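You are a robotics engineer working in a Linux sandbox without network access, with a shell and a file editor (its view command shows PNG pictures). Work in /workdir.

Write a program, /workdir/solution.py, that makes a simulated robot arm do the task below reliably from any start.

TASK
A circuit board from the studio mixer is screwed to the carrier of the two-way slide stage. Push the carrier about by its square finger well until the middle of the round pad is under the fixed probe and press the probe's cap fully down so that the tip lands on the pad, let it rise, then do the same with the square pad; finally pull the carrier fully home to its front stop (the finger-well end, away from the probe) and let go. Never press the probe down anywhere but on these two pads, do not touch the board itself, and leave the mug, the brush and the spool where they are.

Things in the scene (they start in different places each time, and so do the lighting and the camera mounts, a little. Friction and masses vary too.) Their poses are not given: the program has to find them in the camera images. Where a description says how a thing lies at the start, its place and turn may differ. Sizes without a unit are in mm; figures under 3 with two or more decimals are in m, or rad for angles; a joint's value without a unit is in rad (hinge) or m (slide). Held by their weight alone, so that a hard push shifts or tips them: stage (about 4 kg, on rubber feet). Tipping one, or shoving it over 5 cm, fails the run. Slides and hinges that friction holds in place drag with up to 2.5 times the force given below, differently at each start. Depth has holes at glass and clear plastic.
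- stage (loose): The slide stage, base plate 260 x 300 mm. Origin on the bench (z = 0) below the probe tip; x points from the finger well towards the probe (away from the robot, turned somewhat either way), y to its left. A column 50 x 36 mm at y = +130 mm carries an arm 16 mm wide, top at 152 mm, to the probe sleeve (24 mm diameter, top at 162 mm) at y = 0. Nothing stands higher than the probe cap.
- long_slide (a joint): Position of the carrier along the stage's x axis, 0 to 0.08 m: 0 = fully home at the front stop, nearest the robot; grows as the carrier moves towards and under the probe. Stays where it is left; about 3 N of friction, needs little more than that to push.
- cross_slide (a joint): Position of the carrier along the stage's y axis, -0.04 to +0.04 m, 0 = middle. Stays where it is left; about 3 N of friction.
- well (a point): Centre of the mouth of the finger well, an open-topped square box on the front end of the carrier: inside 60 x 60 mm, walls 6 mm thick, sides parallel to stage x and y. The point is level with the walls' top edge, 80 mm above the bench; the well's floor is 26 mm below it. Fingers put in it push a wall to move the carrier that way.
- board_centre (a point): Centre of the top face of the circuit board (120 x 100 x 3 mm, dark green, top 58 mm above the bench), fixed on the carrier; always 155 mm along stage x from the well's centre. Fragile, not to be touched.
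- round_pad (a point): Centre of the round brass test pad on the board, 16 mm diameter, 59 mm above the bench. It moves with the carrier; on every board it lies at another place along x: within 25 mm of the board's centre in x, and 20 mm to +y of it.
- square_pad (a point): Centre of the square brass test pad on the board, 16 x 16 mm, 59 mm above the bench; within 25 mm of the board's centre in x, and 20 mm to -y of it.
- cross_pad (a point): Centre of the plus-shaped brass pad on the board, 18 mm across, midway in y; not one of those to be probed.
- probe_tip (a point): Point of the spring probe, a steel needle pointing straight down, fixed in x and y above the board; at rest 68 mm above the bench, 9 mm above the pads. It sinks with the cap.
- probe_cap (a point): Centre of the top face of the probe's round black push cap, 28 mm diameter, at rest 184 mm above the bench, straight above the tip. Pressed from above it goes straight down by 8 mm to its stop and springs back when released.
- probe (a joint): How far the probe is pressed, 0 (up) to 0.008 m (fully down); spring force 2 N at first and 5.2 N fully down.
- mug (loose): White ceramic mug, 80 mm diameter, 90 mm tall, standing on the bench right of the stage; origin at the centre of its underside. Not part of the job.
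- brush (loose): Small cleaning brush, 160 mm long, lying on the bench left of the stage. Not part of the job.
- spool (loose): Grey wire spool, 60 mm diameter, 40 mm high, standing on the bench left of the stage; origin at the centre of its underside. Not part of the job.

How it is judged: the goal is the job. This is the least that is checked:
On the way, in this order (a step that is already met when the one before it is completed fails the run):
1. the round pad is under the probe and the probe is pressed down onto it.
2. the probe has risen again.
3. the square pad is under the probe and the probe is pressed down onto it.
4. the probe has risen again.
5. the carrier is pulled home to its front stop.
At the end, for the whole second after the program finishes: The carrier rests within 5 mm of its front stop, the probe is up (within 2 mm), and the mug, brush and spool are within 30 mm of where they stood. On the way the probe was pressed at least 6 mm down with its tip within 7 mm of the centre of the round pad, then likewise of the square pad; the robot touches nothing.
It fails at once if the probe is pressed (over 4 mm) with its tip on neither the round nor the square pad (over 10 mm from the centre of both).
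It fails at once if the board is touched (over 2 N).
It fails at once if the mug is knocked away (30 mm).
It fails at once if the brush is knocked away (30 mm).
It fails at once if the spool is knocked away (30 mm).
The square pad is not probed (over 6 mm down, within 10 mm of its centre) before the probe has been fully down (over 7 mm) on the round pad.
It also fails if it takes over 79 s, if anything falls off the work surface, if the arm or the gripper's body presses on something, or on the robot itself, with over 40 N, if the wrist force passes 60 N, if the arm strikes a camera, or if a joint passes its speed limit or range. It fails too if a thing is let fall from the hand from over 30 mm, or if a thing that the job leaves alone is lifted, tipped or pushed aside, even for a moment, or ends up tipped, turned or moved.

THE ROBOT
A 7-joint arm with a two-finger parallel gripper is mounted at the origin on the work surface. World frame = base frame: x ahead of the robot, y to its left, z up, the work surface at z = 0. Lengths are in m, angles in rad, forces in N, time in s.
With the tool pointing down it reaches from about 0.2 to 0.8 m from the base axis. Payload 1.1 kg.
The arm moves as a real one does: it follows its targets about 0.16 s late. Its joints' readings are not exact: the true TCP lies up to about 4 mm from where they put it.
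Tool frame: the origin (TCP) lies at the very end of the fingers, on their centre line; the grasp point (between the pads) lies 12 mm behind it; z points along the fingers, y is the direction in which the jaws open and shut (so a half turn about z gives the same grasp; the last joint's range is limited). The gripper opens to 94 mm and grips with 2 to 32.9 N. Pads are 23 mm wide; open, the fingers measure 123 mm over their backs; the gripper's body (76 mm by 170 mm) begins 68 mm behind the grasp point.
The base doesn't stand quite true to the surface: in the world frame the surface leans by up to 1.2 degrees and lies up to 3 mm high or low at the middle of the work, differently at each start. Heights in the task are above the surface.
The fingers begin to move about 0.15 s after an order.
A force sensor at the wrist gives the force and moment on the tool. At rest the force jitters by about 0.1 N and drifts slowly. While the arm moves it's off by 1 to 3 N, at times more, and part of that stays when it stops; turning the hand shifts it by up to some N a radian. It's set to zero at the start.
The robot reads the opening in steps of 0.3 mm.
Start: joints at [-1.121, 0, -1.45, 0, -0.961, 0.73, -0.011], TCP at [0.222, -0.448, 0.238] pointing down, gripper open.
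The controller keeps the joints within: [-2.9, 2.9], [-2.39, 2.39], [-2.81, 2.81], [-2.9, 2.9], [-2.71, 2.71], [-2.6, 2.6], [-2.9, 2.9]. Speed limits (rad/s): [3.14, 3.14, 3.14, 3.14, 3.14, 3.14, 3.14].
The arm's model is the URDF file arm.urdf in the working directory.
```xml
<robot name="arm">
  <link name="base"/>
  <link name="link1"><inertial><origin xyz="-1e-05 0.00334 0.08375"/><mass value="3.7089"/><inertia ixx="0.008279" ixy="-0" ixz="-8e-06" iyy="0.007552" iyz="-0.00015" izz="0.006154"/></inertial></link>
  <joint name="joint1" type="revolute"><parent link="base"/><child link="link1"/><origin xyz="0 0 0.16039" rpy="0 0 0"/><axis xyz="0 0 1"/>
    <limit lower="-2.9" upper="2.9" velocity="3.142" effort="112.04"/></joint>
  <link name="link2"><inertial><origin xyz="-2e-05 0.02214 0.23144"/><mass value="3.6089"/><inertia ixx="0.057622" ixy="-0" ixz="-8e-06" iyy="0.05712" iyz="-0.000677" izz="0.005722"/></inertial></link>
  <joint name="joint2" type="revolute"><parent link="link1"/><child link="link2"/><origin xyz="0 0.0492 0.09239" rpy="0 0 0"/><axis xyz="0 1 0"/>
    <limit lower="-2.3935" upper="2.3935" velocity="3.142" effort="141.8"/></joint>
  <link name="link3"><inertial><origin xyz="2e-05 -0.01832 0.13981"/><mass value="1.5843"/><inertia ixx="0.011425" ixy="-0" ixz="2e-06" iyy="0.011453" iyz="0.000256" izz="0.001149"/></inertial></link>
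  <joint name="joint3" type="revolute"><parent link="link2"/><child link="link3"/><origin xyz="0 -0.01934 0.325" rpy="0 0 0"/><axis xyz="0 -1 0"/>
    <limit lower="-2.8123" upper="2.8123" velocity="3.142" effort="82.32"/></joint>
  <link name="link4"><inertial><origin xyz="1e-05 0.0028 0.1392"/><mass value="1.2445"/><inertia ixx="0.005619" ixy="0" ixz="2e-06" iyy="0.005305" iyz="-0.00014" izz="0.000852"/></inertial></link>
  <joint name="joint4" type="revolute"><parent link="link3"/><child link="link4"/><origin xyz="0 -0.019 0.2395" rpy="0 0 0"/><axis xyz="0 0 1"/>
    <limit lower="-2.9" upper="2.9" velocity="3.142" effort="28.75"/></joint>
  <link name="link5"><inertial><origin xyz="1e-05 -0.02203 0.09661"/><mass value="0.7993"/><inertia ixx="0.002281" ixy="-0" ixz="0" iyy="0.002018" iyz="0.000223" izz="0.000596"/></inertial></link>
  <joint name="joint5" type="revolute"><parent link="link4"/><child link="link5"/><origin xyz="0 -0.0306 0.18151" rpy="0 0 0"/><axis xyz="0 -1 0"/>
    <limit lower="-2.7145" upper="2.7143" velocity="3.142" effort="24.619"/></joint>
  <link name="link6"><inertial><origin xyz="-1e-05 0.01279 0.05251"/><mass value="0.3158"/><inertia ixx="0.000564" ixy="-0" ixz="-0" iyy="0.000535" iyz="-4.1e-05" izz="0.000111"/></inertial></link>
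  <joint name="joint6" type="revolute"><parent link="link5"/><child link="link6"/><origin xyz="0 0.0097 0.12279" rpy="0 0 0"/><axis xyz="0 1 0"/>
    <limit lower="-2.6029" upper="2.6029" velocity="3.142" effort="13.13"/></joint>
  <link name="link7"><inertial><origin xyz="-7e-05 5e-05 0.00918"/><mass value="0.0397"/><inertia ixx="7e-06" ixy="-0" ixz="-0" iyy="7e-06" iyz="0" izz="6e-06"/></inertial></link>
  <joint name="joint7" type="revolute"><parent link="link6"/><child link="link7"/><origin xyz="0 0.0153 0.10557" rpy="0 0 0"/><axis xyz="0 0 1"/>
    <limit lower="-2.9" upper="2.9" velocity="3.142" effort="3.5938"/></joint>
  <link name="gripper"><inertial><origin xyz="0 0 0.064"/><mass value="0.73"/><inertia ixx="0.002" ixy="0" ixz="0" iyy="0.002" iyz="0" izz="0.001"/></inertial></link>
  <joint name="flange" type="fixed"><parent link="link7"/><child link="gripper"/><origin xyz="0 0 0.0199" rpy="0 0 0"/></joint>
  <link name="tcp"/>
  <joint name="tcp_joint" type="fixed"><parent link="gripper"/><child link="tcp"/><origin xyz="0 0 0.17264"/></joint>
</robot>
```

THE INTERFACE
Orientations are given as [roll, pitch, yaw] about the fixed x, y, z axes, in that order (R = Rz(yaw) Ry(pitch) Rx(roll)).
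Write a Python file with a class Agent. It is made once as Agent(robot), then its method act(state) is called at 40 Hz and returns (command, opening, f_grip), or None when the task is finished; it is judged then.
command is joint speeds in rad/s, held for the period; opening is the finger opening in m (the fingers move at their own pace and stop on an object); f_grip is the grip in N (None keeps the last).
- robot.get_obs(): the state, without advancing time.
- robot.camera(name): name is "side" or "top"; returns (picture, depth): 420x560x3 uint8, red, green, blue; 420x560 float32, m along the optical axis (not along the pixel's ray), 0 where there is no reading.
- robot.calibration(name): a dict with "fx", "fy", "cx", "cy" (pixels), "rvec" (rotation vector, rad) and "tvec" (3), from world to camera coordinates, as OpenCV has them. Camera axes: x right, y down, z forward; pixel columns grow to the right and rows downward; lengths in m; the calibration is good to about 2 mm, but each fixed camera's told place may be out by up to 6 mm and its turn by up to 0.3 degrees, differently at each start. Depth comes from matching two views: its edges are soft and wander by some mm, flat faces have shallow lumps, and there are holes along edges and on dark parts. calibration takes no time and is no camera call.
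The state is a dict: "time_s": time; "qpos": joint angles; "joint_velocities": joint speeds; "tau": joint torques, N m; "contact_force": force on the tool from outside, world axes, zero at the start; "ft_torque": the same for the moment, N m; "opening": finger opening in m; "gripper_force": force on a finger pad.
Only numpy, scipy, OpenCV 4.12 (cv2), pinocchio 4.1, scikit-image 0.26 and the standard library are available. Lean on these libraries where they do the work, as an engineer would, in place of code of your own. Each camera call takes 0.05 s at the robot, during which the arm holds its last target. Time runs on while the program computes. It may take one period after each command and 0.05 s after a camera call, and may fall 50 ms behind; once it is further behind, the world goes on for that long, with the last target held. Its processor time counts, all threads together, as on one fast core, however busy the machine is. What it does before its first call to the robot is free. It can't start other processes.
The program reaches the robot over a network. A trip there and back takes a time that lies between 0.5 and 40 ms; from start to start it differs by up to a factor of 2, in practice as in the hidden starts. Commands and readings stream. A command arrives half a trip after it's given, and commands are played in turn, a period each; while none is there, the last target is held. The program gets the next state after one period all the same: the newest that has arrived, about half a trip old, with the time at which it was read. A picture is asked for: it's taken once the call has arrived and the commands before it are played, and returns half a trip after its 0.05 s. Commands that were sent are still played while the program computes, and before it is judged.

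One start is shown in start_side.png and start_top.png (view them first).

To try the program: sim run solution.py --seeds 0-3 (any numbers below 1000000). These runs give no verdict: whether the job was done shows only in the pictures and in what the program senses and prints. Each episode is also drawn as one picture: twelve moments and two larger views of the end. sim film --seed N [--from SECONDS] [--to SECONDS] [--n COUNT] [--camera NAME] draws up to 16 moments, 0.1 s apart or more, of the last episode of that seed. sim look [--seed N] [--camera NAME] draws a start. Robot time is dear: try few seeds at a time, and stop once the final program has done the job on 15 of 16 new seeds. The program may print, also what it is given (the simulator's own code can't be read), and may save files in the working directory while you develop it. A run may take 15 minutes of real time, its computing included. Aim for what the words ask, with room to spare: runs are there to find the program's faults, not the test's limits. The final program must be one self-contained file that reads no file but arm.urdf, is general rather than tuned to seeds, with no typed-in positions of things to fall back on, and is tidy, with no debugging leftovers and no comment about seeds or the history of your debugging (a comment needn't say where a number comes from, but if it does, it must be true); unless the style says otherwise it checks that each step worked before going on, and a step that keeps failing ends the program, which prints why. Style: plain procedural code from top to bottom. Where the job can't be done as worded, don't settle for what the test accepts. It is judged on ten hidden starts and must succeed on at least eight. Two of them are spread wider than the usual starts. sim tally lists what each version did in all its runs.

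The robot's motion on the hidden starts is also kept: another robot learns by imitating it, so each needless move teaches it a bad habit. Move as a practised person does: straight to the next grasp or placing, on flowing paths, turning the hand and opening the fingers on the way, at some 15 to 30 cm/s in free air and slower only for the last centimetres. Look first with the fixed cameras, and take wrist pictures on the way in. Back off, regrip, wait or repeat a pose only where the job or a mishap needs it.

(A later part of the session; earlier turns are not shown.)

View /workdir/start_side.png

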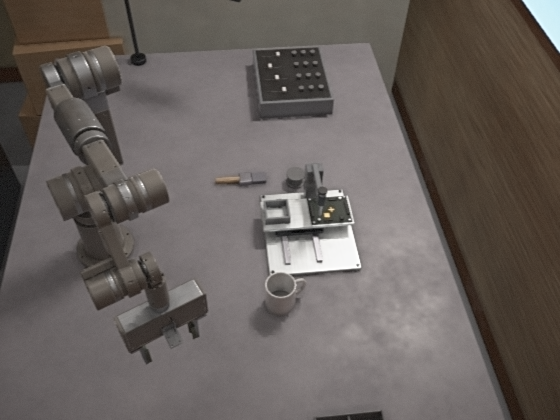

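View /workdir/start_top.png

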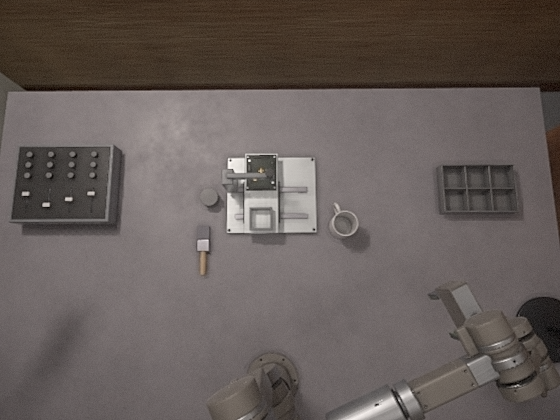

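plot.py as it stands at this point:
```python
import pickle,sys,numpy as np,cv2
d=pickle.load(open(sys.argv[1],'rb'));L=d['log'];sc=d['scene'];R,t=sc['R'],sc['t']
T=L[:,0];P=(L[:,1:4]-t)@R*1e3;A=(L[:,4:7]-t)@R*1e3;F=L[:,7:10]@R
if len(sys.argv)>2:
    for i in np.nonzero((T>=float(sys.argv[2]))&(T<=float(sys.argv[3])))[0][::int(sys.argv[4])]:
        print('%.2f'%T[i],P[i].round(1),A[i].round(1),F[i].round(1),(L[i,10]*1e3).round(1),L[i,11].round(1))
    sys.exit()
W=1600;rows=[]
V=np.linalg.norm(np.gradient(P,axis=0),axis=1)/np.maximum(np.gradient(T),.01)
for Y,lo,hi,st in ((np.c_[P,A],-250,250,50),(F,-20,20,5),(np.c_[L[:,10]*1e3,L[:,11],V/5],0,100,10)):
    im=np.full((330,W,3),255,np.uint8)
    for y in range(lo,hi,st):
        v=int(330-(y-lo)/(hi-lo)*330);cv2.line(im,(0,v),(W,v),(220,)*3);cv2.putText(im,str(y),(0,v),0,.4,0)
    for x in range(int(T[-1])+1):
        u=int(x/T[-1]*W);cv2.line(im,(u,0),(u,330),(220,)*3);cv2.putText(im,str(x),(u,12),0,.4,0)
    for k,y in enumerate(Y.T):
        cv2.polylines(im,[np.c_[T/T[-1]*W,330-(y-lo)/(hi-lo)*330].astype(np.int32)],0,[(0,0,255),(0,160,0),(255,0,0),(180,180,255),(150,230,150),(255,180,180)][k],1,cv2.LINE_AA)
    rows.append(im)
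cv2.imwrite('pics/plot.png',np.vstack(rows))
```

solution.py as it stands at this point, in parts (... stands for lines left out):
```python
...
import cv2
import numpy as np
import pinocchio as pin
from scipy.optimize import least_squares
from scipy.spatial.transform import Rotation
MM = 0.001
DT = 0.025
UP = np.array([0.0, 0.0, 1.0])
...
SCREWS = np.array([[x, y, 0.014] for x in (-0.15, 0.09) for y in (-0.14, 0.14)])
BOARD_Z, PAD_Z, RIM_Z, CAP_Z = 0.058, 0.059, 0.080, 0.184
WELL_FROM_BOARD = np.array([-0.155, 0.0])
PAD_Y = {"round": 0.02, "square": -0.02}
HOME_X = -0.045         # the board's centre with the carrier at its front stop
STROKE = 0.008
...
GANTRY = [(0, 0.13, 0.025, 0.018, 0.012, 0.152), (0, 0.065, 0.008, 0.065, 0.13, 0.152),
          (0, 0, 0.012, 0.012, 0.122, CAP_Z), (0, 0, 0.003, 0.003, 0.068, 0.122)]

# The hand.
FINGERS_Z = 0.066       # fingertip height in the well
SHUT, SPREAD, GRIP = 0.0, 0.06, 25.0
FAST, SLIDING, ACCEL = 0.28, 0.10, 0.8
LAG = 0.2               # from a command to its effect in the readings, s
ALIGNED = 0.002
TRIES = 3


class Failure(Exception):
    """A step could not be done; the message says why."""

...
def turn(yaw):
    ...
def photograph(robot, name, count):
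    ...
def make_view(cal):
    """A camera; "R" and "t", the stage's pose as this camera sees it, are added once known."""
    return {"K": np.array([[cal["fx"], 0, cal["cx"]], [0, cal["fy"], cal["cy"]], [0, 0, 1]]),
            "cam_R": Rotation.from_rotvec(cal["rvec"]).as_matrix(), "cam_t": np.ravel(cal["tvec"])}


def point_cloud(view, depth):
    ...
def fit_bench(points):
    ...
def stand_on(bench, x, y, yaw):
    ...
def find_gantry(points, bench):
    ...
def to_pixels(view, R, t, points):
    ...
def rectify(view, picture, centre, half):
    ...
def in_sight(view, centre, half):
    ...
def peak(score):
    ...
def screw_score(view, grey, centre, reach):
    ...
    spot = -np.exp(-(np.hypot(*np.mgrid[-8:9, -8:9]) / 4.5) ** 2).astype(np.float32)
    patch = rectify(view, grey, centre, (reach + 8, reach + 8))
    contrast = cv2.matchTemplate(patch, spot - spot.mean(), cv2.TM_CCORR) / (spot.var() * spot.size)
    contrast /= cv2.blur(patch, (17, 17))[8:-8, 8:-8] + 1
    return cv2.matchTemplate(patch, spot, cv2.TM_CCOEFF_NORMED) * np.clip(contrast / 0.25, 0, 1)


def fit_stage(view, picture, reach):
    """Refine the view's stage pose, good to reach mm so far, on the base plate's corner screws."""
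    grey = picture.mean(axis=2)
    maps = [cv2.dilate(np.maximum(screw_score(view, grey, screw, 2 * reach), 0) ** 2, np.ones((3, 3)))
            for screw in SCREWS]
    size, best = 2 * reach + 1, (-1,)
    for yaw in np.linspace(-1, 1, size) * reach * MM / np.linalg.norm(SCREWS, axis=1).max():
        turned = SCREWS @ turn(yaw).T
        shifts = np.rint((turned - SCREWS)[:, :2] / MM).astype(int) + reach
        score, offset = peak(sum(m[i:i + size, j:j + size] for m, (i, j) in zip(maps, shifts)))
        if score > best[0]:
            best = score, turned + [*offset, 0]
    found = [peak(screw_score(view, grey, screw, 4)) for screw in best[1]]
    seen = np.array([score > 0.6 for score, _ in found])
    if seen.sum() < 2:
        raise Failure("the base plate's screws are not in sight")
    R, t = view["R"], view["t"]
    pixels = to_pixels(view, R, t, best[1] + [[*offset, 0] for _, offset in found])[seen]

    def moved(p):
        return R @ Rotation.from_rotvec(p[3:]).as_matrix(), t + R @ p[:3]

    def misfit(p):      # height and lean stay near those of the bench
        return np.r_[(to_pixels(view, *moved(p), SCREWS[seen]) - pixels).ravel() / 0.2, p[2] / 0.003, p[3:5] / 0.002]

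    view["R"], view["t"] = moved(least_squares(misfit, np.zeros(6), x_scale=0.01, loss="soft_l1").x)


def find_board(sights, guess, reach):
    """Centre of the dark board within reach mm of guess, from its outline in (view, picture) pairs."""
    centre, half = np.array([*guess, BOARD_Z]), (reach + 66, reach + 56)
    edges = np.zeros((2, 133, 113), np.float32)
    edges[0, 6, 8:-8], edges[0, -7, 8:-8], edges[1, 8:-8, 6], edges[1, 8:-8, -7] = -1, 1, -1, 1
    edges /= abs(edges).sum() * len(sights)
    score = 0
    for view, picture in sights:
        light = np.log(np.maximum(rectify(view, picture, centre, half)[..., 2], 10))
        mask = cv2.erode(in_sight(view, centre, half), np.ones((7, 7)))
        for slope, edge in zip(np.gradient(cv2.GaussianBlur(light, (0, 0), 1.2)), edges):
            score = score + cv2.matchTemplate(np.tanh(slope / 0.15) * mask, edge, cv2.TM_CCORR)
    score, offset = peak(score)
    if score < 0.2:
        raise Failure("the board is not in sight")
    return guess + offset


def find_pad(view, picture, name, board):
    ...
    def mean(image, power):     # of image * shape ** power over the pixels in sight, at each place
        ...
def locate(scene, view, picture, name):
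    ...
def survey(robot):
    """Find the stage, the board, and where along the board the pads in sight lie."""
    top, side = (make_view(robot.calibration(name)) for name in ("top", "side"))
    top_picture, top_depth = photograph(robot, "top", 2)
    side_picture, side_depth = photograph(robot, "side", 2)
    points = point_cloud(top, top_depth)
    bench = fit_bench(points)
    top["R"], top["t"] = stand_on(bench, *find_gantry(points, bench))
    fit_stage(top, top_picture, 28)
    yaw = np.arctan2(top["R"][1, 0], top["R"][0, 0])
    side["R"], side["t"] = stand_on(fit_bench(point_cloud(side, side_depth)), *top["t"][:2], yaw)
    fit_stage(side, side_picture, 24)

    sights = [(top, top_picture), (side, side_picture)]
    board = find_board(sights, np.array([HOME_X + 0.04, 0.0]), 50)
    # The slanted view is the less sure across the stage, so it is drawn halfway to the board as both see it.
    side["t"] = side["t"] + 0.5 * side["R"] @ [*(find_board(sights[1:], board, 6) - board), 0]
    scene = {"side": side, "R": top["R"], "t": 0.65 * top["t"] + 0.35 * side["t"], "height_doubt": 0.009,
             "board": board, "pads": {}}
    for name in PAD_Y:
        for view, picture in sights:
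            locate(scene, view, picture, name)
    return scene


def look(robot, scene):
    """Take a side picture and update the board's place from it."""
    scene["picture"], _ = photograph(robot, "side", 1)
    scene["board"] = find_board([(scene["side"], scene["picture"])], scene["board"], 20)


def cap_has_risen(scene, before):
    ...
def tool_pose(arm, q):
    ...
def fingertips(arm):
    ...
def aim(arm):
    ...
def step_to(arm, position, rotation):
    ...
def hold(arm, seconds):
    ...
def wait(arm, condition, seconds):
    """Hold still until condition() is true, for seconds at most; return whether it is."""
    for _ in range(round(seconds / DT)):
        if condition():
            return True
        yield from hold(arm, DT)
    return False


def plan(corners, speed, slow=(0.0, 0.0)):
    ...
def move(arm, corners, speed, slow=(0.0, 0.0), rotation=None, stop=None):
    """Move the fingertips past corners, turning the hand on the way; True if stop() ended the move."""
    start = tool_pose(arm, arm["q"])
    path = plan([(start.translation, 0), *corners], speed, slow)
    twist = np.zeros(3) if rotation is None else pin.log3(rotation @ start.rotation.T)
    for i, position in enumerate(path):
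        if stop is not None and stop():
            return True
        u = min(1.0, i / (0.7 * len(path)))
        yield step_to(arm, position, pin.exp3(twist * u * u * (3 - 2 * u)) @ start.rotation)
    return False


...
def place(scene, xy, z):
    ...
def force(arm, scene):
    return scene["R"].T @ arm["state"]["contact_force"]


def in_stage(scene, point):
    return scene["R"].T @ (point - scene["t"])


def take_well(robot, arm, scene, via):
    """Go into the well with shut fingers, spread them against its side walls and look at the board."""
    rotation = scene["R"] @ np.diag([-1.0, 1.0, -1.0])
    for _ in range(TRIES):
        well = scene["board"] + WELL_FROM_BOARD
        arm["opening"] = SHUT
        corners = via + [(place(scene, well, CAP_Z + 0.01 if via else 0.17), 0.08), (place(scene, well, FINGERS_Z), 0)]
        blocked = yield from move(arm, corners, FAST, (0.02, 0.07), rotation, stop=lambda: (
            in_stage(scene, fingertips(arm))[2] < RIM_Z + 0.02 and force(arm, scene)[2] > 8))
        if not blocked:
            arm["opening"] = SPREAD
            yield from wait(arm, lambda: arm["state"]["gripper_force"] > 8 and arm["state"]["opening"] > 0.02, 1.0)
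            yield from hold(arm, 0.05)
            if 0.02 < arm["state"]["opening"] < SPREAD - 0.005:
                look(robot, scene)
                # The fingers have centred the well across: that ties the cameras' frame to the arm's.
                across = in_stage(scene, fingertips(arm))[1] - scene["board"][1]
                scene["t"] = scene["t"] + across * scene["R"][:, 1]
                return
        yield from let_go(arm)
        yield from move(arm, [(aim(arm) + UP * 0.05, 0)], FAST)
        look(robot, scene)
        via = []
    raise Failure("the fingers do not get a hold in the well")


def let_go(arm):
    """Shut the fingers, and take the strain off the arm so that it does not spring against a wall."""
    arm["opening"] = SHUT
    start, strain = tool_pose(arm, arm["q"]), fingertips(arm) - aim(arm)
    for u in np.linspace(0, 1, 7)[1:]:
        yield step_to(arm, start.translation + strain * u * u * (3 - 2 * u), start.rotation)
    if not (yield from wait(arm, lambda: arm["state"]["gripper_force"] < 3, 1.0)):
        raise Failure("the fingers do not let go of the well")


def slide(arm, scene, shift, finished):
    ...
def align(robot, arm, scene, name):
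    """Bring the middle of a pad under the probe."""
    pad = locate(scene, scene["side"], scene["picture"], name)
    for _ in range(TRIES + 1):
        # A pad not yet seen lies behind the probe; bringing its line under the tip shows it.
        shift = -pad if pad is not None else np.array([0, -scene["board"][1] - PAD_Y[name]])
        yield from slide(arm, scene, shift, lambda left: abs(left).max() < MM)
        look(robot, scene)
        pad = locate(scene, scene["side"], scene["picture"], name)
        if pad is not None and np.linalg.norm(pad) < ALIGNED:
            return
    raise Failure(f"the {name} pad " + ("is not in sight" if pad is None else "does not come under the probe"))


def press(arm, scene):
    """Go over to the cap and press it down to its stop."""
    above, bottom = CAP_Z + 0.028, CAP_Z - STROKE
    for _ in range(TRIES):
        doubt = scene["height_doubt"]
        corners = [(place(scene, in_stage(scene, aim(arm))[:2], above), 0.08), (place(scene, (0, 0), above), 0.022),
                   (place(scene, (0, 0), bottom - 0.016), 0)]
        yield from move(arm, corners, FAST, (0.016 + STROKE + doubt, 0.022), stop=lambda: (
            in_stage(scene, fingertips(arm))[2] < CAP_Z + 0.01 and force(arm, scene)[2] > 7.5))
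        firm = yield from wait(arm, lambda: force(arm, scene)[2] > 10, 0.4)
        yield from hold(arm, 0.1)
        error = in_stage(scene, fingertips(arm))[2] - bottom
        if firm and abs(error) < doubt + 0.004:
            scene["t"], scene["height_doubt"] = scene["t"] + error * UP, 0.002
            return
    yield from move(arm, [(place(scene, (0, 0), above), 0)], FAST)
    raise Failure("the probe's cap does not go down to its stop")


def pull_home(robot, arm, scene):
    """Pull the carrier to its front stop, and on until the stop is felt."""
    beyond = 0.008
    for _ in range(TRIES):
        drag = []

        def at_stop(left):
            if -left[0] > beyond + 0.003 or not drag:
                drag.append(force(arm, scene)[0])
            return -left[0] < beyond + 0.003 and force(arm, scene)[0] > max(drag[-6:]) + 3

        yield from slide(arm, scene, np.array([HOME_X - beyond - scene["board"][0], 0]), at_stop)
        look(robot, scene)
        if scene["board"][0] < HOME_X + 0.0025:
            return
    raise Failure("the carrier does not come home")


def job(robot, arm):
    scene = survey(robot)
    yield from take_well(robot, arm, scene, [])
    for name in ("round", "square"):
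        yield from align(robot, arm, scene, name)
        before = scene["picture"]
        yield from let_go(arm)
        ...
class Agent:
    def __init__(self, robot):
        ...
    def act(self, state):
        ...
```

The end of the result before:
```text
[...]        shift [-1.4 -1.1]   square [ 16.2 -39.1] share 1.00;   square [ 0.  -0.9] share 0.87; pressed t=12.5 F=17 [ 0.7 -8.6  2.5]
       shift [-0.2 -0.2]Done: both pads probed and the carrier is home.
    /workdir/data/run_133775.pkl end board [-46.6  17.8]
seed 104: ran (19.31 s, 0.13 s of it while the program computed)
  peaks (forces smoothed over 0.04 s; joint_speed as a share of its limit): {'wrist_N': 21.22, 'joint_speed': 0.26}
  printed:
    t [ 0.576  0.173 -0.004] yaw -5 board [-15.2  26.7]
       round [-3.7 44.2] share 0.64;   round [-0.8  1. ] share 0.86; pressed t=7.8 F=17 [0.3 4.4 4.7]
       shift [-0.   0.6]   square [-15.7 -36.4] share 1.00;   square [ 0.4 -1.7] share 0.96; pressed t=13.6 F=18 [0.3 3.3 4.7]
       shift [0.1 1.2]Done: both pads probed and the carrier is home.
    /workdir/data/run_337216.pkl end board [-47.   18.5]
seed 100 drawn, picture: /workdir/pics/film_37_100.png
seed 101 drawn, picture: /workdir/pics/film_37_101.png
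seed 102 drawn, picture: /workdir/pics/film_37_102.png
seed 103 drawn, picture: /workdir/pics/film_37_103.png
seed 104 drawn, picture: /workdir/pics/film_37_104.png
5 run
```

```bash
cd /workdir; cat > t3.py <<'E'
import solution as S,pickle,sys,numpy as np,copy
np.set_printoptions(suppress=True,precision=1)
for f in sys.argv[1:]:
    d=pickle.load(open(f'data/run_{f}.pkl','rb'));sh=d['shots'];sc=d['scene'];L=d['log']
    class R:
        k=-1
        def calibration(s,n):return d['cal'][n]
        def camera(s,n):s.k+=1;return sh[s.k][2]
    V=[];fs=S.fit_stage
    def fit(v,p,r):z=v['t'][2];fs(v,p,r);V.append((copy.deepcopy(v),p,z))
    S.fit_stage=fit;s0=S.survey(R());S.fit_stage=fs
    print(f,'true-top',(sc['t']-V[0][0]['t'])*1e3,'true-side',(sc['t']-V[1][0]['t'])*1e3,'bench z err',np.array([sc['t'][2]-v[2] for v in V])*1e3,'cams',[(-v[0]['cam_R'].T@v[0]['cam_t']).round(2).tolist() for v in V])
    for k in (-3,-2):
        a=copy.deepcopy(V[1][0]);b=copy.deepcopy(a);fs(a,sh[-6][2][0].astype(np.float32),6);fs(b,sh[k][2][0].astype(np.float32),6);print('   stage moved',(b['t']-a['t'])@a['R']*1e3,end='')
    F=L[:,7:10]@sc['R'];print(' maxF',F.max(0),F.min(0))
E
python t3.py 333218 101333 207842 133775 337216 396573; python plot.py data/run_333218.pkl; python plot.py data/run_333218.pkl 2.9 5.6 3;python plot.py data/run_101333.pkl 15.4 17.4 2
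```

View /workdir/pics/film_37_100.png

```text
333218 true-top [-1.6 11.6  4.4] true-side [2.3 6.5 3.2] bench z err [4.7 2.6] cams [[0.34, -0.04, 1.27], [0.38, -1.0, 1.33]]
   stage moved [-2.2  0.   0.2]   stage moved [-2.2 -0.   0.2] maxF [17.7 13.6 19.9] [-3.8 -8.3 -3.4]
101333 true-top [-2.9  2.7  3.9] true-side [-1.8  7.3  1. ] bench z err [ 4.1 -0.8] cams [[0.29, -0.01, 1.24], [0.35, -1.0, 1.32]]
   stage moved [-4.   0.6 -0.3]   stage moved [-4.1  0.5 -0.4] maxF [ 9.2  9.3 22.5] [-10.4 -11.7  -2. ]
207842 true-top [-1.1 -2.2  0.9] true-side [ 4.5 11.   3.6] bench z err [0.3 4.5] cams [[0.31, -0.05, 1.29], [0.37, -1.03, 1.31]]
   stage moved [-2.4 -0.1  0.3]   stage moved [-2.4 -0.2  0.5] maxF [14.5  5.9 24.8] [-6.1 -5.8 -5.5]
133775 true-top [-2.8 -8.4  5.3] true-side [ 7.  -8.  -2.8] bench z err [ 4.4 -0.7] cams [[0.31, -0.03, 1.25], [0.33, -1.02, 1.32]]
   stage moved [-1.2 -0.2  0.1]   stage moved [-1.2 -0.2  0.1] maxF [16.3 11.2 18.4] [-6.6 -9.5 -4.2]
337216 true-top [-1.   2.6  5.8] true-side [2.5 4.3 2.5] bench z err [ 0.2 -0.4] cams [[0.35, -0.03, 1.26], [0.37, -1.01, 1.31]]
   stage moved [-2.2 -0.4  0.7]   stage moved [-2.3 -0.6  1.1] maxF [15.1 11.5 22.6] [-6.7 -7.6 -5.9]
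396573 true-top [-2.8 -1.9  0.2] true-side [-2.3 -8.2  0.4] bench z err [ 3.  -3.3] cams [[0.31, -0.02, 1.28], [0.35, -1.02, 1.34]]
   stage moved [-1.3  0.6 -0.8]   stage moved [-1.4  0.6 -0.7] maxF [18.1  8.9 20.1] [ -6.  -12.2  -3.3]
2.92 [-159.9  -50.8  172.8] [-135.1  -10.6  152.2] [1.6 1.4 0.6] 0.6 0.0
2.99 [-149.8  -33.6  167. ] [-128.8    0.8  136. ] [1.8 2.5 0.9] 0.6 0.0
3.07 [-141.7  -18.2  157.1] [-125.     7.5  117.5] [1.8 1.6 1. ] 0.6 0.0
3.14 [-134.9   -5.8  142.7] [-123.5   10.3  101.2] [3.2 2.  1.7] 0.6 0.0
3.22 [-128.8    3.   127.9] [-123.1   11.    89.1] [3.  2.2 0.6] 0.6 0.0
3.29 [-124.3    8.2  113.6] [-123.    11.1   81.3] [2.4 2.9 0.2] 0.6 0.0
3.37 [-123.2   10.3   99.7] [-123.    11.1   75.8] [ 2.5  3.1 -0.1] 0.6 0.0
3.44 [-123.3   10.8   88.7] [-123.    11.1   70.6] [ 2.1  1.7 -0. ] 0.6 0.0
3.52 [-122.9   11.    81. ] [-123.    11.1   65.6] [2.3 2.2 0.3] 0.6 0.0
3.59 [-122.4   11.2   75. ] [-123.    11.1   62.6] [2.  1.9 0.4] 0.6 0.0
3.67 [-122.3   11.2   69.6] [-123.    11.1   62. ] [1.7 1.6 0.6] 0.6 0.0
3.74 [-122.6   11.2   65.7] [-123.    11.1   62. ] [ 2.   2.2 -0.2] 0.6 0.0
3.82 [-122.6   11.3   63.9] [-123.    11.1   62. ] [1.8 2.2 0.4] 0.6 0.0
3.89 [-122.4   11.4   63.4] [-123.    11.1   62. ] [1.6 2.1 0.3] 1.8 0.0
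3.97 [-122.2   11.9   63.4] [-123.    11.1   62. ] [ 0.7 13.6  0.6] 13.1 4.8
4.04 [-122.2   12.6   63.4] [-123.    11.1   62. ] [ 1.4  8.9 -0.6] 27.4 2.7
4.12 [-122.2   12.2   63.4] [-123.5   10.6   62. ] [0.9 1.6 0.1] 31.0 25.0
4.25 [-122.2   12.3   63.4] [-128.     6.6   62. ] [1.  1.  0.5] 31.0 25.0
4.33 [-122.3   12.2   63. ] [-134.     2.1   62.3] [ 1.4  1.7 16.5] 31.0 25.2
4.40 [-122.3   12.2   63. ] [-140.    -2.4   62.7] [ 8.8  3.1 10.4] 31.0 25.1
4.47 [-125.1   10.5   63.1] [-145.9   -7.    62.9] [8.9 7.3 7.7] 31.0 25.1
4.55 [-129.8    7.    63.1] [-151.8  -11.7   63.1] [9.1 7.1 6. ] 31.0 25.1
4.62 [-136.     2.5   63.1] [-157.7  -16.3   63.2] [8.4 6.7 5.2] 31.0 25.1
4.70 [-142.1   -2.2   63.1] [-163.6  -21.    63.3] [8.5 6.9 4.7] 31.0 25.1
4.78 [-148.1   -7.    63.1] [-168.7  -25.    63.4] [8.3 7.3 4.8] 31.0 25.1
4.85 [-154.   -11.7   63. ] [-171.4  -27.2   63.5] [8.5 7.3 4.7] 31.0 25.1
4.92 [-159.5  -15.9   63. ] [-172.8  -28.4   63.5] [7.9 6.8 3.6] 31.0 25.1
5.00 [-163.3  -18.8   63. ] [-173.9  -29.3   63.6] [7.4 6.5 3.7] 31.0 25.1
5.08 [-165.4  -20.6   63. ] [-174.4  -29.7   63.6] [7.3 6.1 3.4] 31.0 25.1
5.20 [-167.4  -22.3   63. ] [-172.4  -27.5   63.5] [7.7 5.9 3.8] 31.0 25.1
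5.28 [-167.8  -22.5   63. ] [-167.   -22.1   63. ] [7.2 5.7 4.4] 31.0 25.1
5.35 [-167.8  -22.5   62.9] [-166.4  -21.5   63. ] [3.6 5.6 8.9] 31.0 25.2
5.42 [-167.8  -22.4   62.8] [-166.4  -21.5   63. ] [-2.1  3.3 13.6] 31.0 25.2
5.50 [-167.7  -22.2   62.1] [-166.4  -21.5   63. ] [2.1 2.2 0.3] 28.6 0.0
5.58 [-168.4  -22.3   60.3] [-166.4  -21.5   63.9] [1.7 2.  0.1] 17.0 0.0
15.42 [-148.5   16.1   67.2] [-149.4   16.8   66. ] [-3.6 -2.9  0.2] 20.9 0.0
15.47 [-148.6   17.    67.1] [-149.4   16.8   66. ] [-4.1  8.   4.5] 30.7 4.7
15.52 [-148.5   16.6   67.1] [-149.4   16.8   66. ] [-5.1 -2.7  4. ] 31.0 25.1
15.63 [-148.5   16.6   67.1] [-150.9   16.8   66.1] [-5.7 -2.8  4.1] 31.0 25.1
15.68 [-148.5   16.6   67.1] [-154.4   16.8   66.2] [-5.6 -2.7  4.2] 31.0 25.1
15.73 [-148.5   16.6   67.1] [-159.4   16.8   66.3] [-4.9 -3.1  6.3] 31.0 25.1
15.78 [-148.7   16.5   66.8] [-164.4   16.8   66.5] [-2.7  1.2 16.8] 31.0 25.2
15.83 [-148.7   16.2   66.8] [-169.4   16.9   66.8] [ 2.9  2.5 11.8] 31.0 25.2
15.88 [-150.4   16.2   66.9] [-174.4   17.    67. ] [ 2.6  2.  10.1] 31.0 25.1
15.93 [-153.8   16.1   66.9] [-179.3   17.1   67.1] [3.1 1.9 9.2] 31.0 25.1
15.98 [-158.4   16.1   66.9] [-184.3   17.2   67.3] [2.7 0.9 8.2] 31.0 25.1
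16.03 [-163.5   16.1   66.9] [-189.3   17.3   67.4] [2.7 0.4 6.7] 31.0 25.1
16.08 [-168.6   16.1   66.9] [-194.3   17.5   67.5] [ 2.7 -0.3  6.6] 31.0 25.1
16.13 [-173.7   16.1   66.9] [-199.3   17.6   67.6] [ 2.8 -0.4  5.6] 31.0 25.1
16.18 [-178.8   16.1   67. ] [-204.3   17.8   67.6] [ 3.5 -1.   5.1] 31.0 25.1
16.23 [-183.9   16.1   67. ] [-208.4   18.1   67.7] [ 2.8 -1.9  4.1] 31.0 25.1
16.28 [-189.    16.1   67. ] [-211.    18.3   67.7] [ 3.2 -2.5  3.8] 31.0 25.1
16.33 [-193.9   16.1   67. ] [-212.7   18.4   67.7] [ 2.8 -3.   3.2] 31.0 25.1
16.38 [-198.3   16.1   67. ] [-213.9   18.6   67.7] [ 2.5 -4.5  2.3] 31.0 25.0
16.43 [-200.5   16.    67.1] [-213.5   18.5   67.7] [ 9.2 -1.  -1.8] 31.0 25.0
16.54 [-203.4   15.9   67.1] [-207.5   17.3   67.4] [ 7.6 -4.  -1.2] 31.0 25.0
16.59 [-204.7   16.1   67.1] [-201.6   16.2   67.2] [ 5.6 -3.8 -0.7] 31.0 25.0
16.64 [-204.9   16.2   67.1] [-200.5   16.    67.1] [ 4.5 -4.4  2.1] 31.0 25.0
16.69 [-204.9   16.1   66.8] [-200.5   16.    67.1] [-1.5 -2.2 11.1] 31.0 25.1
16.74 [-204.9   16.    66.8] [-200.5   16.    67.1] [-8.7  0.9 17.2] 31.0 25.2
16.79 [-204.3   15.8   66.6] [-200.5   16.    67.1] [-8.2  3.4 18.5] 31.0 18.8
16.84 [-204.1   15.6   65.4] [-200.5   16.    67.2] [-3.5 -2.8  0.5] 26.5 0.0
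16.89 [-204.7   15.9   64.1] [-200.5   16.    68. ] [-3.  -2.8 -0.4] 18.5 0.0
16.94 [-204.8   16.    63.6] [-200.5   15.9   70.5] [-3.7 -3.  -0.4] 8.9 0.0
16.99 [-204.2   15.7   64.1] [-200.4   15.9   75. ] [-4.  -2.4 -0. ] 3.3 0.0
17.04 [-203.1   14.8   65.3] [-200.4   15.7   81.5] [-3.6 -2.7 -0.3] 1.2 0.0
17.09 [-202.3   14.1   67.1] [-200.2   15.6   90. ] [-4.2 -2.9  0.2] 0.6 0.0
17.14 [-201.6   14.1   69.9] [-200.1   15.4   99.8] [-3.5 -2.9 -0.6] 0.6 0.0
17.19 [-201.7   14.6   74.9] [-200.    15.2  109.1] [-3.7 -3.3 -0.8] 0.6 0.0
17.24 [-201.6   15.    82.3] [-199.9   15.1  116.5] [-3.4 -2.4 -1. ] 0.6 0.0
17.29 [-200.8   14.9   91.7] [-199.8   15.   121.9] [-3.9 -2.9 -0.5] 0.6 0.0
17.34 [-199.6   14.6  101.7] [-199.8   14.9  125.3] [-3.7 -3.2  0.2] 0.6 0.0
17.39 [-198.6   14.2  110.8] [-199.7   14.9  126.8] [-3.  -3.2 -0.1] 0.6 0.0
```

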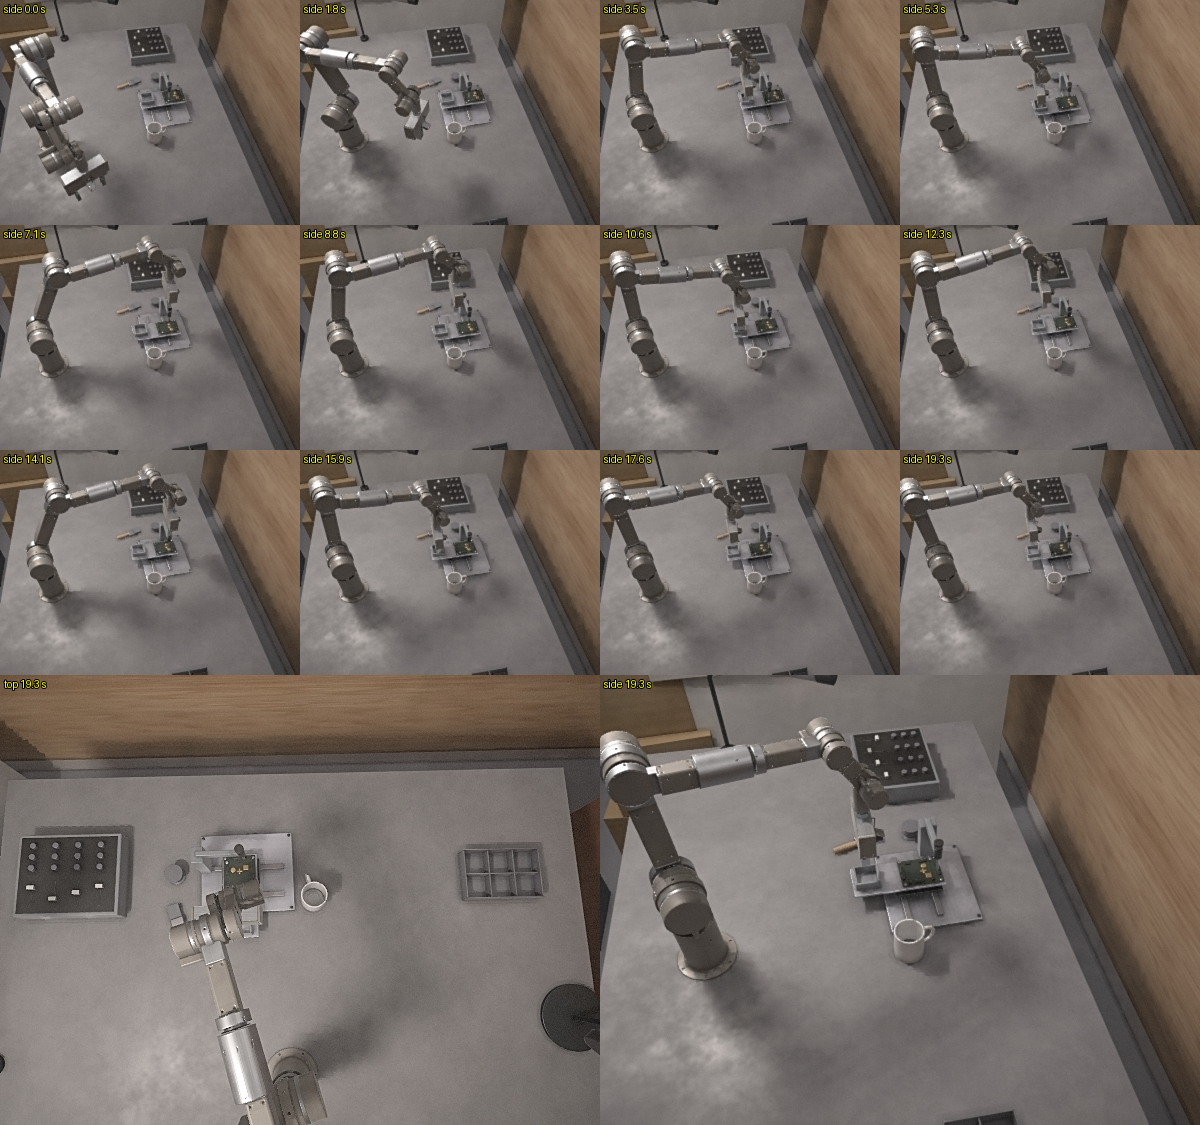

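```bash
cd /workdir; python - <<'E'
s=open('solution.py').read()
def rep(a,b):
    global s
    assert s.count(a)==1,(a,s.count(a));s=s.replace(a,b)
rep('''"cam_t": np.ravel(cal["tvec"])}''','''"cam_t": np.ravel(cal["tvec"]),
            "screws": SCREWS}''')
a=s.index('def fit_stage(');b=s.index('def find_board(')
f=s[a:b].replace('SCREWS','screws').replace('grey = picture.mean(axis=2)','grey, screws = picture.mean(axis=2), view["screws"]')
f=f.replace('''corner screws."""''','''corner screws.

    Returns False, and leaves the pose as it was, if too few of them are in sight.
    """''').replace('''raise Failure("the base plate's screws are not in sight")''','return False').replace('''.x)\n''','''.x)\n    return True\n''')
s=s[:a]+f+s[b:]
rep('''    fit_stage(top, top_picture, 28)
''','''    if not fit_stage(top, top_picture, 28):
        raise Failure("the top camera does not see the base plate's screws")
''')
rep('''    fit_stage(side, side_picture, 24)
''','''    if not fit_stage(side, side_picture, 26):
        raise Failure("the side camera does not see the base plate's screws")
''')
rep('''    side["t"] = side["t"] + 0.5 * side["R"] @ [*(find_board(sights[1:], board, 6) - board), 0]
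''','''    bias = 0.5 * np.r_[find_board(sights[1:], board, 6) - board, 0]
    side["t"], side["screws"] = side["t"] + side["R"] @ bias, SCREWS - bias
''')
rep('''0.65 * top["t"] + 0.35 * side["t"], "height_doubt": 0.009,
             "board": board, "pads": {}}''','''0.6 * top["t"] + 0.4 * side["t"], "board": board, "pads": {},
             "well_felt": False, "cap_felt": False}''')
rep('''update the board's place from it."""
    scene["picture"], _ = photograph(robot, "side", 1)
''','''update the board's place from it, allowing for any creep of the stage."""
    scene["picture"], _ = photograph(robot, "side", 1)
    fit_stage(scene["side"], scene["picture"], 4)
''')
a=s.index('def take_well(');b=s.index('def let_go(')
s=s[:a]+'''def take_well(robot, arm, scene, via):
    """Go into the well with shut fingers, spread them against its side walls and look at the board."""
    rotation = scene["R"] @ np.diag([-1.0, 1.0, -1.0])
    slow = (0.02, 0.07) if scene["well_felt"] else (0.024, 0.033)
    for sidestep in (0.0, 0.011, -0.011):       # the fingers have least room across the well
        well = scene["board"] + WELL_FROM_BOARD + [0, sidestep]
        arm["opening"] = SHUT
        corners = [*via, (place(scene, well, CAP_Z + 0.01), 0.08)] if sidestep == 0 else \\
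            [(place(scene, well, RIM_Z + 0.03), 0.01)]
        blocked = yield from move(arm, [*corners, (place(scene, well, FINGERS_Z), 0)], FAST, slow, rotation,
                                  stop=lambda: bears(arm, scene, RIM_Z + 0.015))
        if not blocked:
            arm["opening"] = SPREAD
            yield from wait(arm, lambda: holds_well(arm), 1.0)
            yield from hold(arm, 0.05)
            if holds_well(arm):
                look(robot, scene)
                # The fingers have centred the well across, which ties the cameras' frame to the arm's.
                across = in_stage(scene, fingertips(arm))[1] - scene["board"][1]
                scene["t"], scene["well_felt"] = scene["t"] + across * scene["R"][:, 1], True
                return
            yield from let_go(arm)
        yield from move(arm, [(place(scene, well, RIM_Z + 0.03), 0)], FAST)
        look(robot, scene)
    raise Failure("the fingers do not get a hold in the well")


'''+s[b:]
rep('''def take_well(''','''def bears(arm, scene, below):
    """Whether the fingertips, lower than the height below, bear on something harder than the probe's spring."""
    return in_stage(scene, fingertips(arm))[2] < below and force(arm, scene)[2] > 7.5


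def holds_well(arm):
    return arm["state"]["gripper_force"] > 10 and 0.025 < arm["state"]["opening"] < 0.04


def take_well(''')
rep('''    for _ in range(TRIES):
        doubt = scene["height_doubt"]
''','''    doubt = 0.002 if scene["cap_felt"] else 0.009      # in the cap's height
    for _ in range(TRIES):
''')
rep('''0.022), stop=lambda: (
            in_stage(scene, fingertips(arm))[2] < CAP_Z + 0.01 and force(arm, scene)[2] > 7.5))''','''0.022),
                        stop=lambda: bears(arm, scene, CAP_Z + 0.01))''')
rep('scene["height_doubt"] = scene["t"] + error * UP, 0.002','scene["cap_felt"] = scene["t"] + error * UP, True')
a=s.index('def pull_home(');b=s.index('def job(')
s=s[:a]+'''def pull_home(robot, arm, scene):
    """Pull the carrier up to its front stop, gently, for the stage itself slides under some 13 N."""
    beyond = 0.002
    for _ in range(TRIES):
        drag = []

        def at_stop(left):
            near = -left[0] < beyond + 0.003
            if not (near and drag):
                drag.append(force(arm, scene)[0])
            return near and (force(arm, scene)[0] > max(drag[-6:]) + 2 or -left[0] < MM)

        yield from slide(arm, scene, np.array([HOME_X - beyond - scene["board"][0], 0]), at_stop)
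        look(robot, scene)
        if scene["board"][0] < HOME_X + 0.0025:
            return
    raise Failure("the carrier does not come home")


'''+s[b:]
rep('abs(left).max() < MM','abs(left).max() < 0.8 * MM');rep('ALIGNED = 0.002','ALIGNED = 0.0025        # how near the tip the middle of a pad has to be')
open('solution.py','w').write(s)
E
cat > t4.py <<'E'
import solution as S,pickle,sys,numpy as np,copy,glob
np.set_printoptions(suppress=True,precision=1,linewidth=200)
for f in sys.argv[1:]:
    d=pickle.load(open(f'data/run_{f}.pkl','rb'));sh=d['shots'];sc=d['scene'];L=d['log']
    class R:
        k=-1
        def calibration(s,n):return d['cal'][n]
        def camera(s,n):s.k+=1;return sh[s.k][2]
    s0=S.survey(R());v=s0['side'];v0=copy.deepcopy(v);o=[]
    eye=v0['R'].T@(-v0['cam_R'].T@v0['cam_t']-v0['t'])
    for x in sh[4:-1]:
        ok=S.fit_stage(v,x[2][0].astype(np.float32),4)
        p=v0['R'].T@(v['R']@[0,0,.059]+v['t']-v0['t']);p=eye+(p-eye)*(.059-eye[2])/(p[2]-eye[2]);o.append(str(p[:2]*1e3)+('' if ok else '!'))
    F=L[:,7:10]@sc['R'];print(f,*o,'Fx',F[:,0].max().round())
E
python t4.py 333218 101333 207842 133775 337216 396573 51166
```

```text
333218 [-0.2 -0. ] [-0.2 -0.2] [ 0.1 -0.3] [-0.2 -0.4] [ 0.2 -0.4] [-0.3 -0.3] [-2.4 -0.2] [-2.4 -0. ] Fx 18.0
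101333 [0.1 0. ] [-0.1  0. ] [-0.1 -0. ] [ 0. -0.] [-0.1 -0.1] [-0.2  0.2] [-4.2  0.3] [-4.3  0.2] Fx 9.0
207842 [0.2 0.1] [-0.1  0.1] [-0.   0.1] [-0.   0.1] [0.1 0. ] [0.1 0.1] [-0.2  0. ] [-2.4  0.2] [-2.4  0.2] Fx 15.0
133775 [0. 0.] [ 0.  -0.3] [ 0.1 -0.2] [-0.  -0.3] [ 0.1 -0.4] [ 0.  -0.4] [-1.1 -0.5] [-1.1 -0.6] Fx 16.0
337216 [-0.   0.1] [ 0.2 -0.2] [ 0. -0.] [ 0. -0.] [ 0.1 -0. ] [-0.1  0.1] [-2.1  0.5] [-2.1  0.6] Fx 15.0
396573 [ 0.1 -0.1] [ 0.1 -0.1] [ 0.  -0.2] [ 0.1 -0.2] [ 0.  -0.1] [-0.4 -0.3] [-1.1 -0.2] [-1.1 -0.3] Fx 18.0
51166 [-0.9 -1. ] [-0.2  0. ] [-0.1 -0. ] [-0.2 -0. ] [-0.2  0.1] [-0.2 -0. ] [-0.2 -0.1] [-2.6  0.3] [-2.5  0.3] Fx 20.0
```

```bash
cd /workdir; cat solution.py devtail.py > dev.py; sim run dev.py --seeds 101-102 | grep -v drawn; python t4.py 101333 207842; python plot.py data/run_101333.pkl
cat dev.py > dev2.py; cat >> dev2.py <<'E'
_s2=survey
def survey(r):
    sc=_s2(r);sc['t']=sc['t']+0.016*sc['R'][:,1];return sc
E
sim run dev2.py --seeds 2; python plot.py data/run_396573.pkl 3 9 4
```

View /workdir/pics/plot.png

```text
seed 101: ran (19.84 s, 0.15 s of it while the program computed)
  peaks (forces smoothed over 0.04 s; joint_speed as a share of its limit): {'wrist_N': 20.54, 'joint_speed': 0.27}
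  printed:
    t [ 0.622  0.083 -0.003] yaw 27 board [-20.4  33.4]
       round [-2.7 49.4] share 1.00;   round [0.  0.6] share 0.91; pressed t=8.0 F=17 [-2.1  4.2  2.8]
       shift [-0.  -0.9]   square [-24.7 -39.7] share 1.00;   square [-1.2 -0.7] share 0.88; pressed t=13.9 F=18 [-2.2  4.3  2.8]
       shift [ 1. -1.]Done: both pads probed and the carrier is home.
    /workdir/data/run_101333.pkl end board [-44.5  16.7]
seed 102: ran (19.48 s, 0.16 s of it while the program computed)
  peaks (forces smoothed over 0.04 s; joint_speed as a share of its limit): {'wrist_N': 22.31, 'joint_speed': 0.25}
  printed:
    t [ 0.557 -0.081 -0.004] yaw -18 board [ 9.9 16.7]
       round [30.3 32.9] share 1.00;   round [0.7 2.6] share 0.79;   round [-1.1 -0.7] share 0.86; pressed t=7.9 F=18 [1.1 3.3 1.9]
       shift [-0.  -0.1]   square [-18.1 -39.2] share 1.00;   square [-0.2 -1.5] share 0.93; pressed t=13.7 F=15 [1. 3. 2.]
       shift [0.7 0.7]Done: both pads probed and the carrier is home.
    /workdir/data/run_207842.pkl end board [-44.7  19.5]
2 run
101333 [ 0.1 -0.1] [-0.1  0.1] [-0.1 -0.1] [-0.   0.1] [-0. -0.] [0.1 0.1] [-0.7  0.5] [-0.7  0.5] Fx 7.0
207842 [0.1 0.1] [-0.   0.1] [-0.   0.1] [-0.   0.1] [0.1 0. ] [0.1 0. ] [-0.1  0.1] [-0.1  0.1] [-0.   0.1] Fx 11.0
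seed 2: ran (23.08 s, 0.13 s of it while the program computed)
  peaks (forces smoothed over 0.04 s; joint_speed as a share of its limit): {'wrist_N': 20.93, 'joint_speed': 0.26}
  printed:
    t [ 0.645 -0.011 -0.   ] yaw -32 board [ 3.1 27.1]
       round [-13.2  56.2] share 0.00;   round [0.1 0.4] share 0.86; pressed t=11.5 F=17 [-2.3 -3.7  0.3]
       shift [ 0.  -0.3]   square [ -6.4 -39.1] share 1.00;   square [ 0.  -0.9] share 0.90; pressed t=17.1 F=16 [-2.2 -3.5  0.3]
       shift [0.  1.1]Done: both pads probed and the carrier is home.
    /workdir/data/run_396573.pkl end board [-45.  18.]
seed 2 drawn, picture: /workdir/pics/film_40_2.png
1 run
3.00 [-152.1   26.3  168.9] [-151.9   46.5  123.2] [-0.2  0.7  0. ] 0.6 0.0
3.10 [-150.2   40.3  148.7] [-151.9   47.   103.3] [-0.   1.7  0.1] 0.6 0.0
3.20 [-150.4   45.1  124.8] [-151.9   47.    91.5] [-0.3  0.4  0. ] 0.6 0.0
3.30 [-151.7   46.   104.6] [-151.9   47.    86.5] [ 0.2  0.3 -0.3] 0.6 0.0
3.40 [-151.8   46.2   93.2] [-151.9   47.    83.2] [-0.1  0.7 -0.4] 0.6 0.0
3.50 [-151.2   46.9   87.9] [-151.9   47.    79.9] [-0.1  0.4  0.3] 0.6 0.0
3.60 [-150.9   47.4   84.4] [-151.9   47.    76.6] [-0.1  0.6  0.6] 0.6 0.0
3.70 [-151.    47.5   80.7] [-151.9   47.    73.3] [-0.2  0.4  0.4] 0.6 0.0
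3.80 [-151.1   47.7   79.9] [-151.9   47.    74.1] [-3.9 -3.  19. ] 0.6 9.3
3.90 [-151.    47.8   79.9] [-151.9   47.    81.1] [-4.1 -4.7 20.2] 0.6 10.0
4.00 [-151.    47.8   79.9] [-151.9   47.    95.1] [-4.2 -4.6 20.4] 0.6 10.0
4.10 [-151.7   47.2   81.1] [-151.9   47.   106.2] [-0.1  1.4 -0.6] 0.6 0.0
4.20 [-154.3   45.    89.4] [-151.9   47.   109.6] [-1.1  0.5 -0.1] 0.6 0.0
4.30 [-152.5   46.9  101.5] [-151.9   47.   109.7] [0.3 0.9 0.3] 0.6 0.0
4.45 [-151.8   47.7  108.4] [-151.9   48.9  109.6] [-0.1  1.1  0.3] 0.6 0.0
4.55 [-151.7   47.7  109.3] [-151.7   55.6  106.2] [-0.2  0.9 -0.1] 0.6 0.0
4.65 [-151.3   51.1  111.9] [-151.7   57.8   95.9] [0.4 0.2 0.7] 0.6 0.0
4.75 [-151.5   55.6  107.7] [-151.7   57.8   89.2] [-0.6  0.6 -0.1] 0.6 0.0
4.85 [-149.6   59.5  100.4] [-151.7   57.8   85.9] [ 0.1  1.3 -0.1] 0.6 0.0
4.95 [-149.4   60.1   93.9] [-151.7   57.8   82.6] [-0.3  0.7 -0.2] 0.6 0.0
5.05 [-150.2   59.3   88.4] [-151.7   57.8   79.3] [-0.6  0.4 -0.1] 0.6 0.0
5.15 [-150.6   58.9   84. ] [-151.7   57.8   76. ] [-0.2  0.2 -0. ] 0.6 0.0
5.25 [-150.8   58.7   80.1] [-151.7   57.8   72.7] [-0.3  0.7  0.2] 0.6 0.0
5.35 [-150.9   58.8   79.1] [-151.7   57.8   73.6] [-3.9 -2.  16.8] 0.6 8.1
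5.45 [-150.8   58.8   79. ] [-151.7   57.8   80.6] [-4.  -3.4 18.1] 0.6 8.7
5.55 [-150.8   58.8   79. ] [-151.7   57.8   94.6] [-4.1 -3.5 18. ] 0.6 8.7
5.65 [-151.5   58.3   80.4] [-151.7   57.8  105.9] [-0.4  1.6 -0.9] 0.6 0.0
5.75 [-154.2   55.9   88.8] [-151.7   57.8  109.6] [-0.3  0.2 -0.6] 0.6 0.0
5.85 [-152.4   57.8  101.2] [-151.7   57.8  109.7] [-0.1  0.2  0.5] 0.6 0.0
6.00 [-151.6   58.7  108.4] [-151.7   56.   109.7] [-0.2  0.7 -0.1] 0.6 0.0
6.10 [-152.    58.4  109.3] [-151.7   47.1  109.6] [-0.3  1.  -0.5] 0.6 0.0
6.20 [-152.1   57.4  112.7] [-151.7   37.8  105.9] [0.  1.6 0. ] 0.6 0.0
6.30 [-151.6   49.7  112.6] [-151.7   35.8   95.6] [0.6 0.7 0.2] 0.6 0.0
6.40 [-151.8   41.4  105.8] [-151.7   35.8   89.1] [-0.3 -0.   0.3] 0.6 0.0
6.50 [-152.9   36.7   98. ] [-151.7   35.8   85.8] [-0.4 -0.3 -0.6] 0.6 0.0
6.60 [-151.5   36.7   93.7] [-151.7   35.8   82.5] [-0.3  0.  -0.1] 0.6 0.0
6.70 [-151.1   36.6   88.9] [-151.7   35.8   79.2] [ 0.2  0.9 -0.3] 0.6 0.0
6.80 [-151.1   36.4   84.2] [-151.7   35.8   75.9] [ 0.3  1.1 -0.2] 0.6 0.0
6.90 [-151.2   36.3   80. ] [-151.7   35.8   72.6] [-0.3  0.6  0.2] 0.6 0.0
7.00 [-151.2   36.2   76.2] [-151.7   35.8   69.3] [-0.   0.7  0.2] 0.6 0.0
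7.10 [-151.1   36.1   72.7] [-151.7   35.8   66.3] [-0.4  0.4  0.2] 0.6 0.0
7.20 [-151.1   36.1   69.3] [-151.7   35.8   65.7] [-0.4  0.4  0.3] 0.6 0.0
7.30 [-151.3   35.9   67. ] [-151.7   35.8   65.7] [-0.3  0.6  0.1] 0.6 0.0
7.40 [-151.2   36.    66.5] [-151.7   35.8   65.7] [-0.6  0.6  0.2] 1.8 0.0
7.50 [-151.1   35.2   66.4] [-151.7   35.8   65.7] [ -0.5 -11.    4.6] 17.6 4.6
7.60 [-151.1   35.7   66.4] [-151.7   35.8   65.7] [-2.8  1.8  3.8] 31.0 25.0
7.76 [-151.1   35.8   66.4] [-149.5   30.8   65.8] [-1.3  0.4  3.3] 31.0 25.0
7.86 [-151.    35.6   66.4] [-147.2   21.    65.9] [-4.8  4.9  7. ] 31.0 25.1
7.96 [-148.7   32.3   66.2] [-144.9   11.3   66.5] [-4.7  7.6 13.2] 31.0 25.2
8.06 [-145.7   24.2   66.3] [-143.     1.5   66.9] [-4.6  8.  12.1] 31.0 25.2
8.16 [-143.5   14.4   66.3] [-141.1   -8.3   67.3] [-4.4  7.4 10.6] 31.0 25.2
8.26 [-141.7    4.4   66.4] [-139.3  -17.4   67.6] [-4.6  7.7  8.7] 31.0 25.1
8.36 [-139.9   -5.5   66.4] [-138.4  -21.7   67.8] [-4.8  6.8  8.1] 31.0 25.1
8.46 [-138.5  -13.3   66.4] [-138.  -24.   68.] [-3.5  6.7  7.2] 31.0 25.1
8.56 [-137.7  -17.7   66.5] [-138.4  -25.2   68.2] [-4.2  6.2  6.7] 31.0 25.1
8.66 [-137.5  -20.1   66.5] [-138.7  -25.    68.1] [-3.7  6.2  6.5] 31.0 25.1
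8.81 [-137.5  -21.2   66.5] [-137.6  -20.5   66.6] [-2.1  5.7  5.7] 31.0 25.1
8.91 [-137.5  -21.2   66.5] [-137.5  -20.1   66.5] [-2.5  6.   5.6] 31.0 25.1
```

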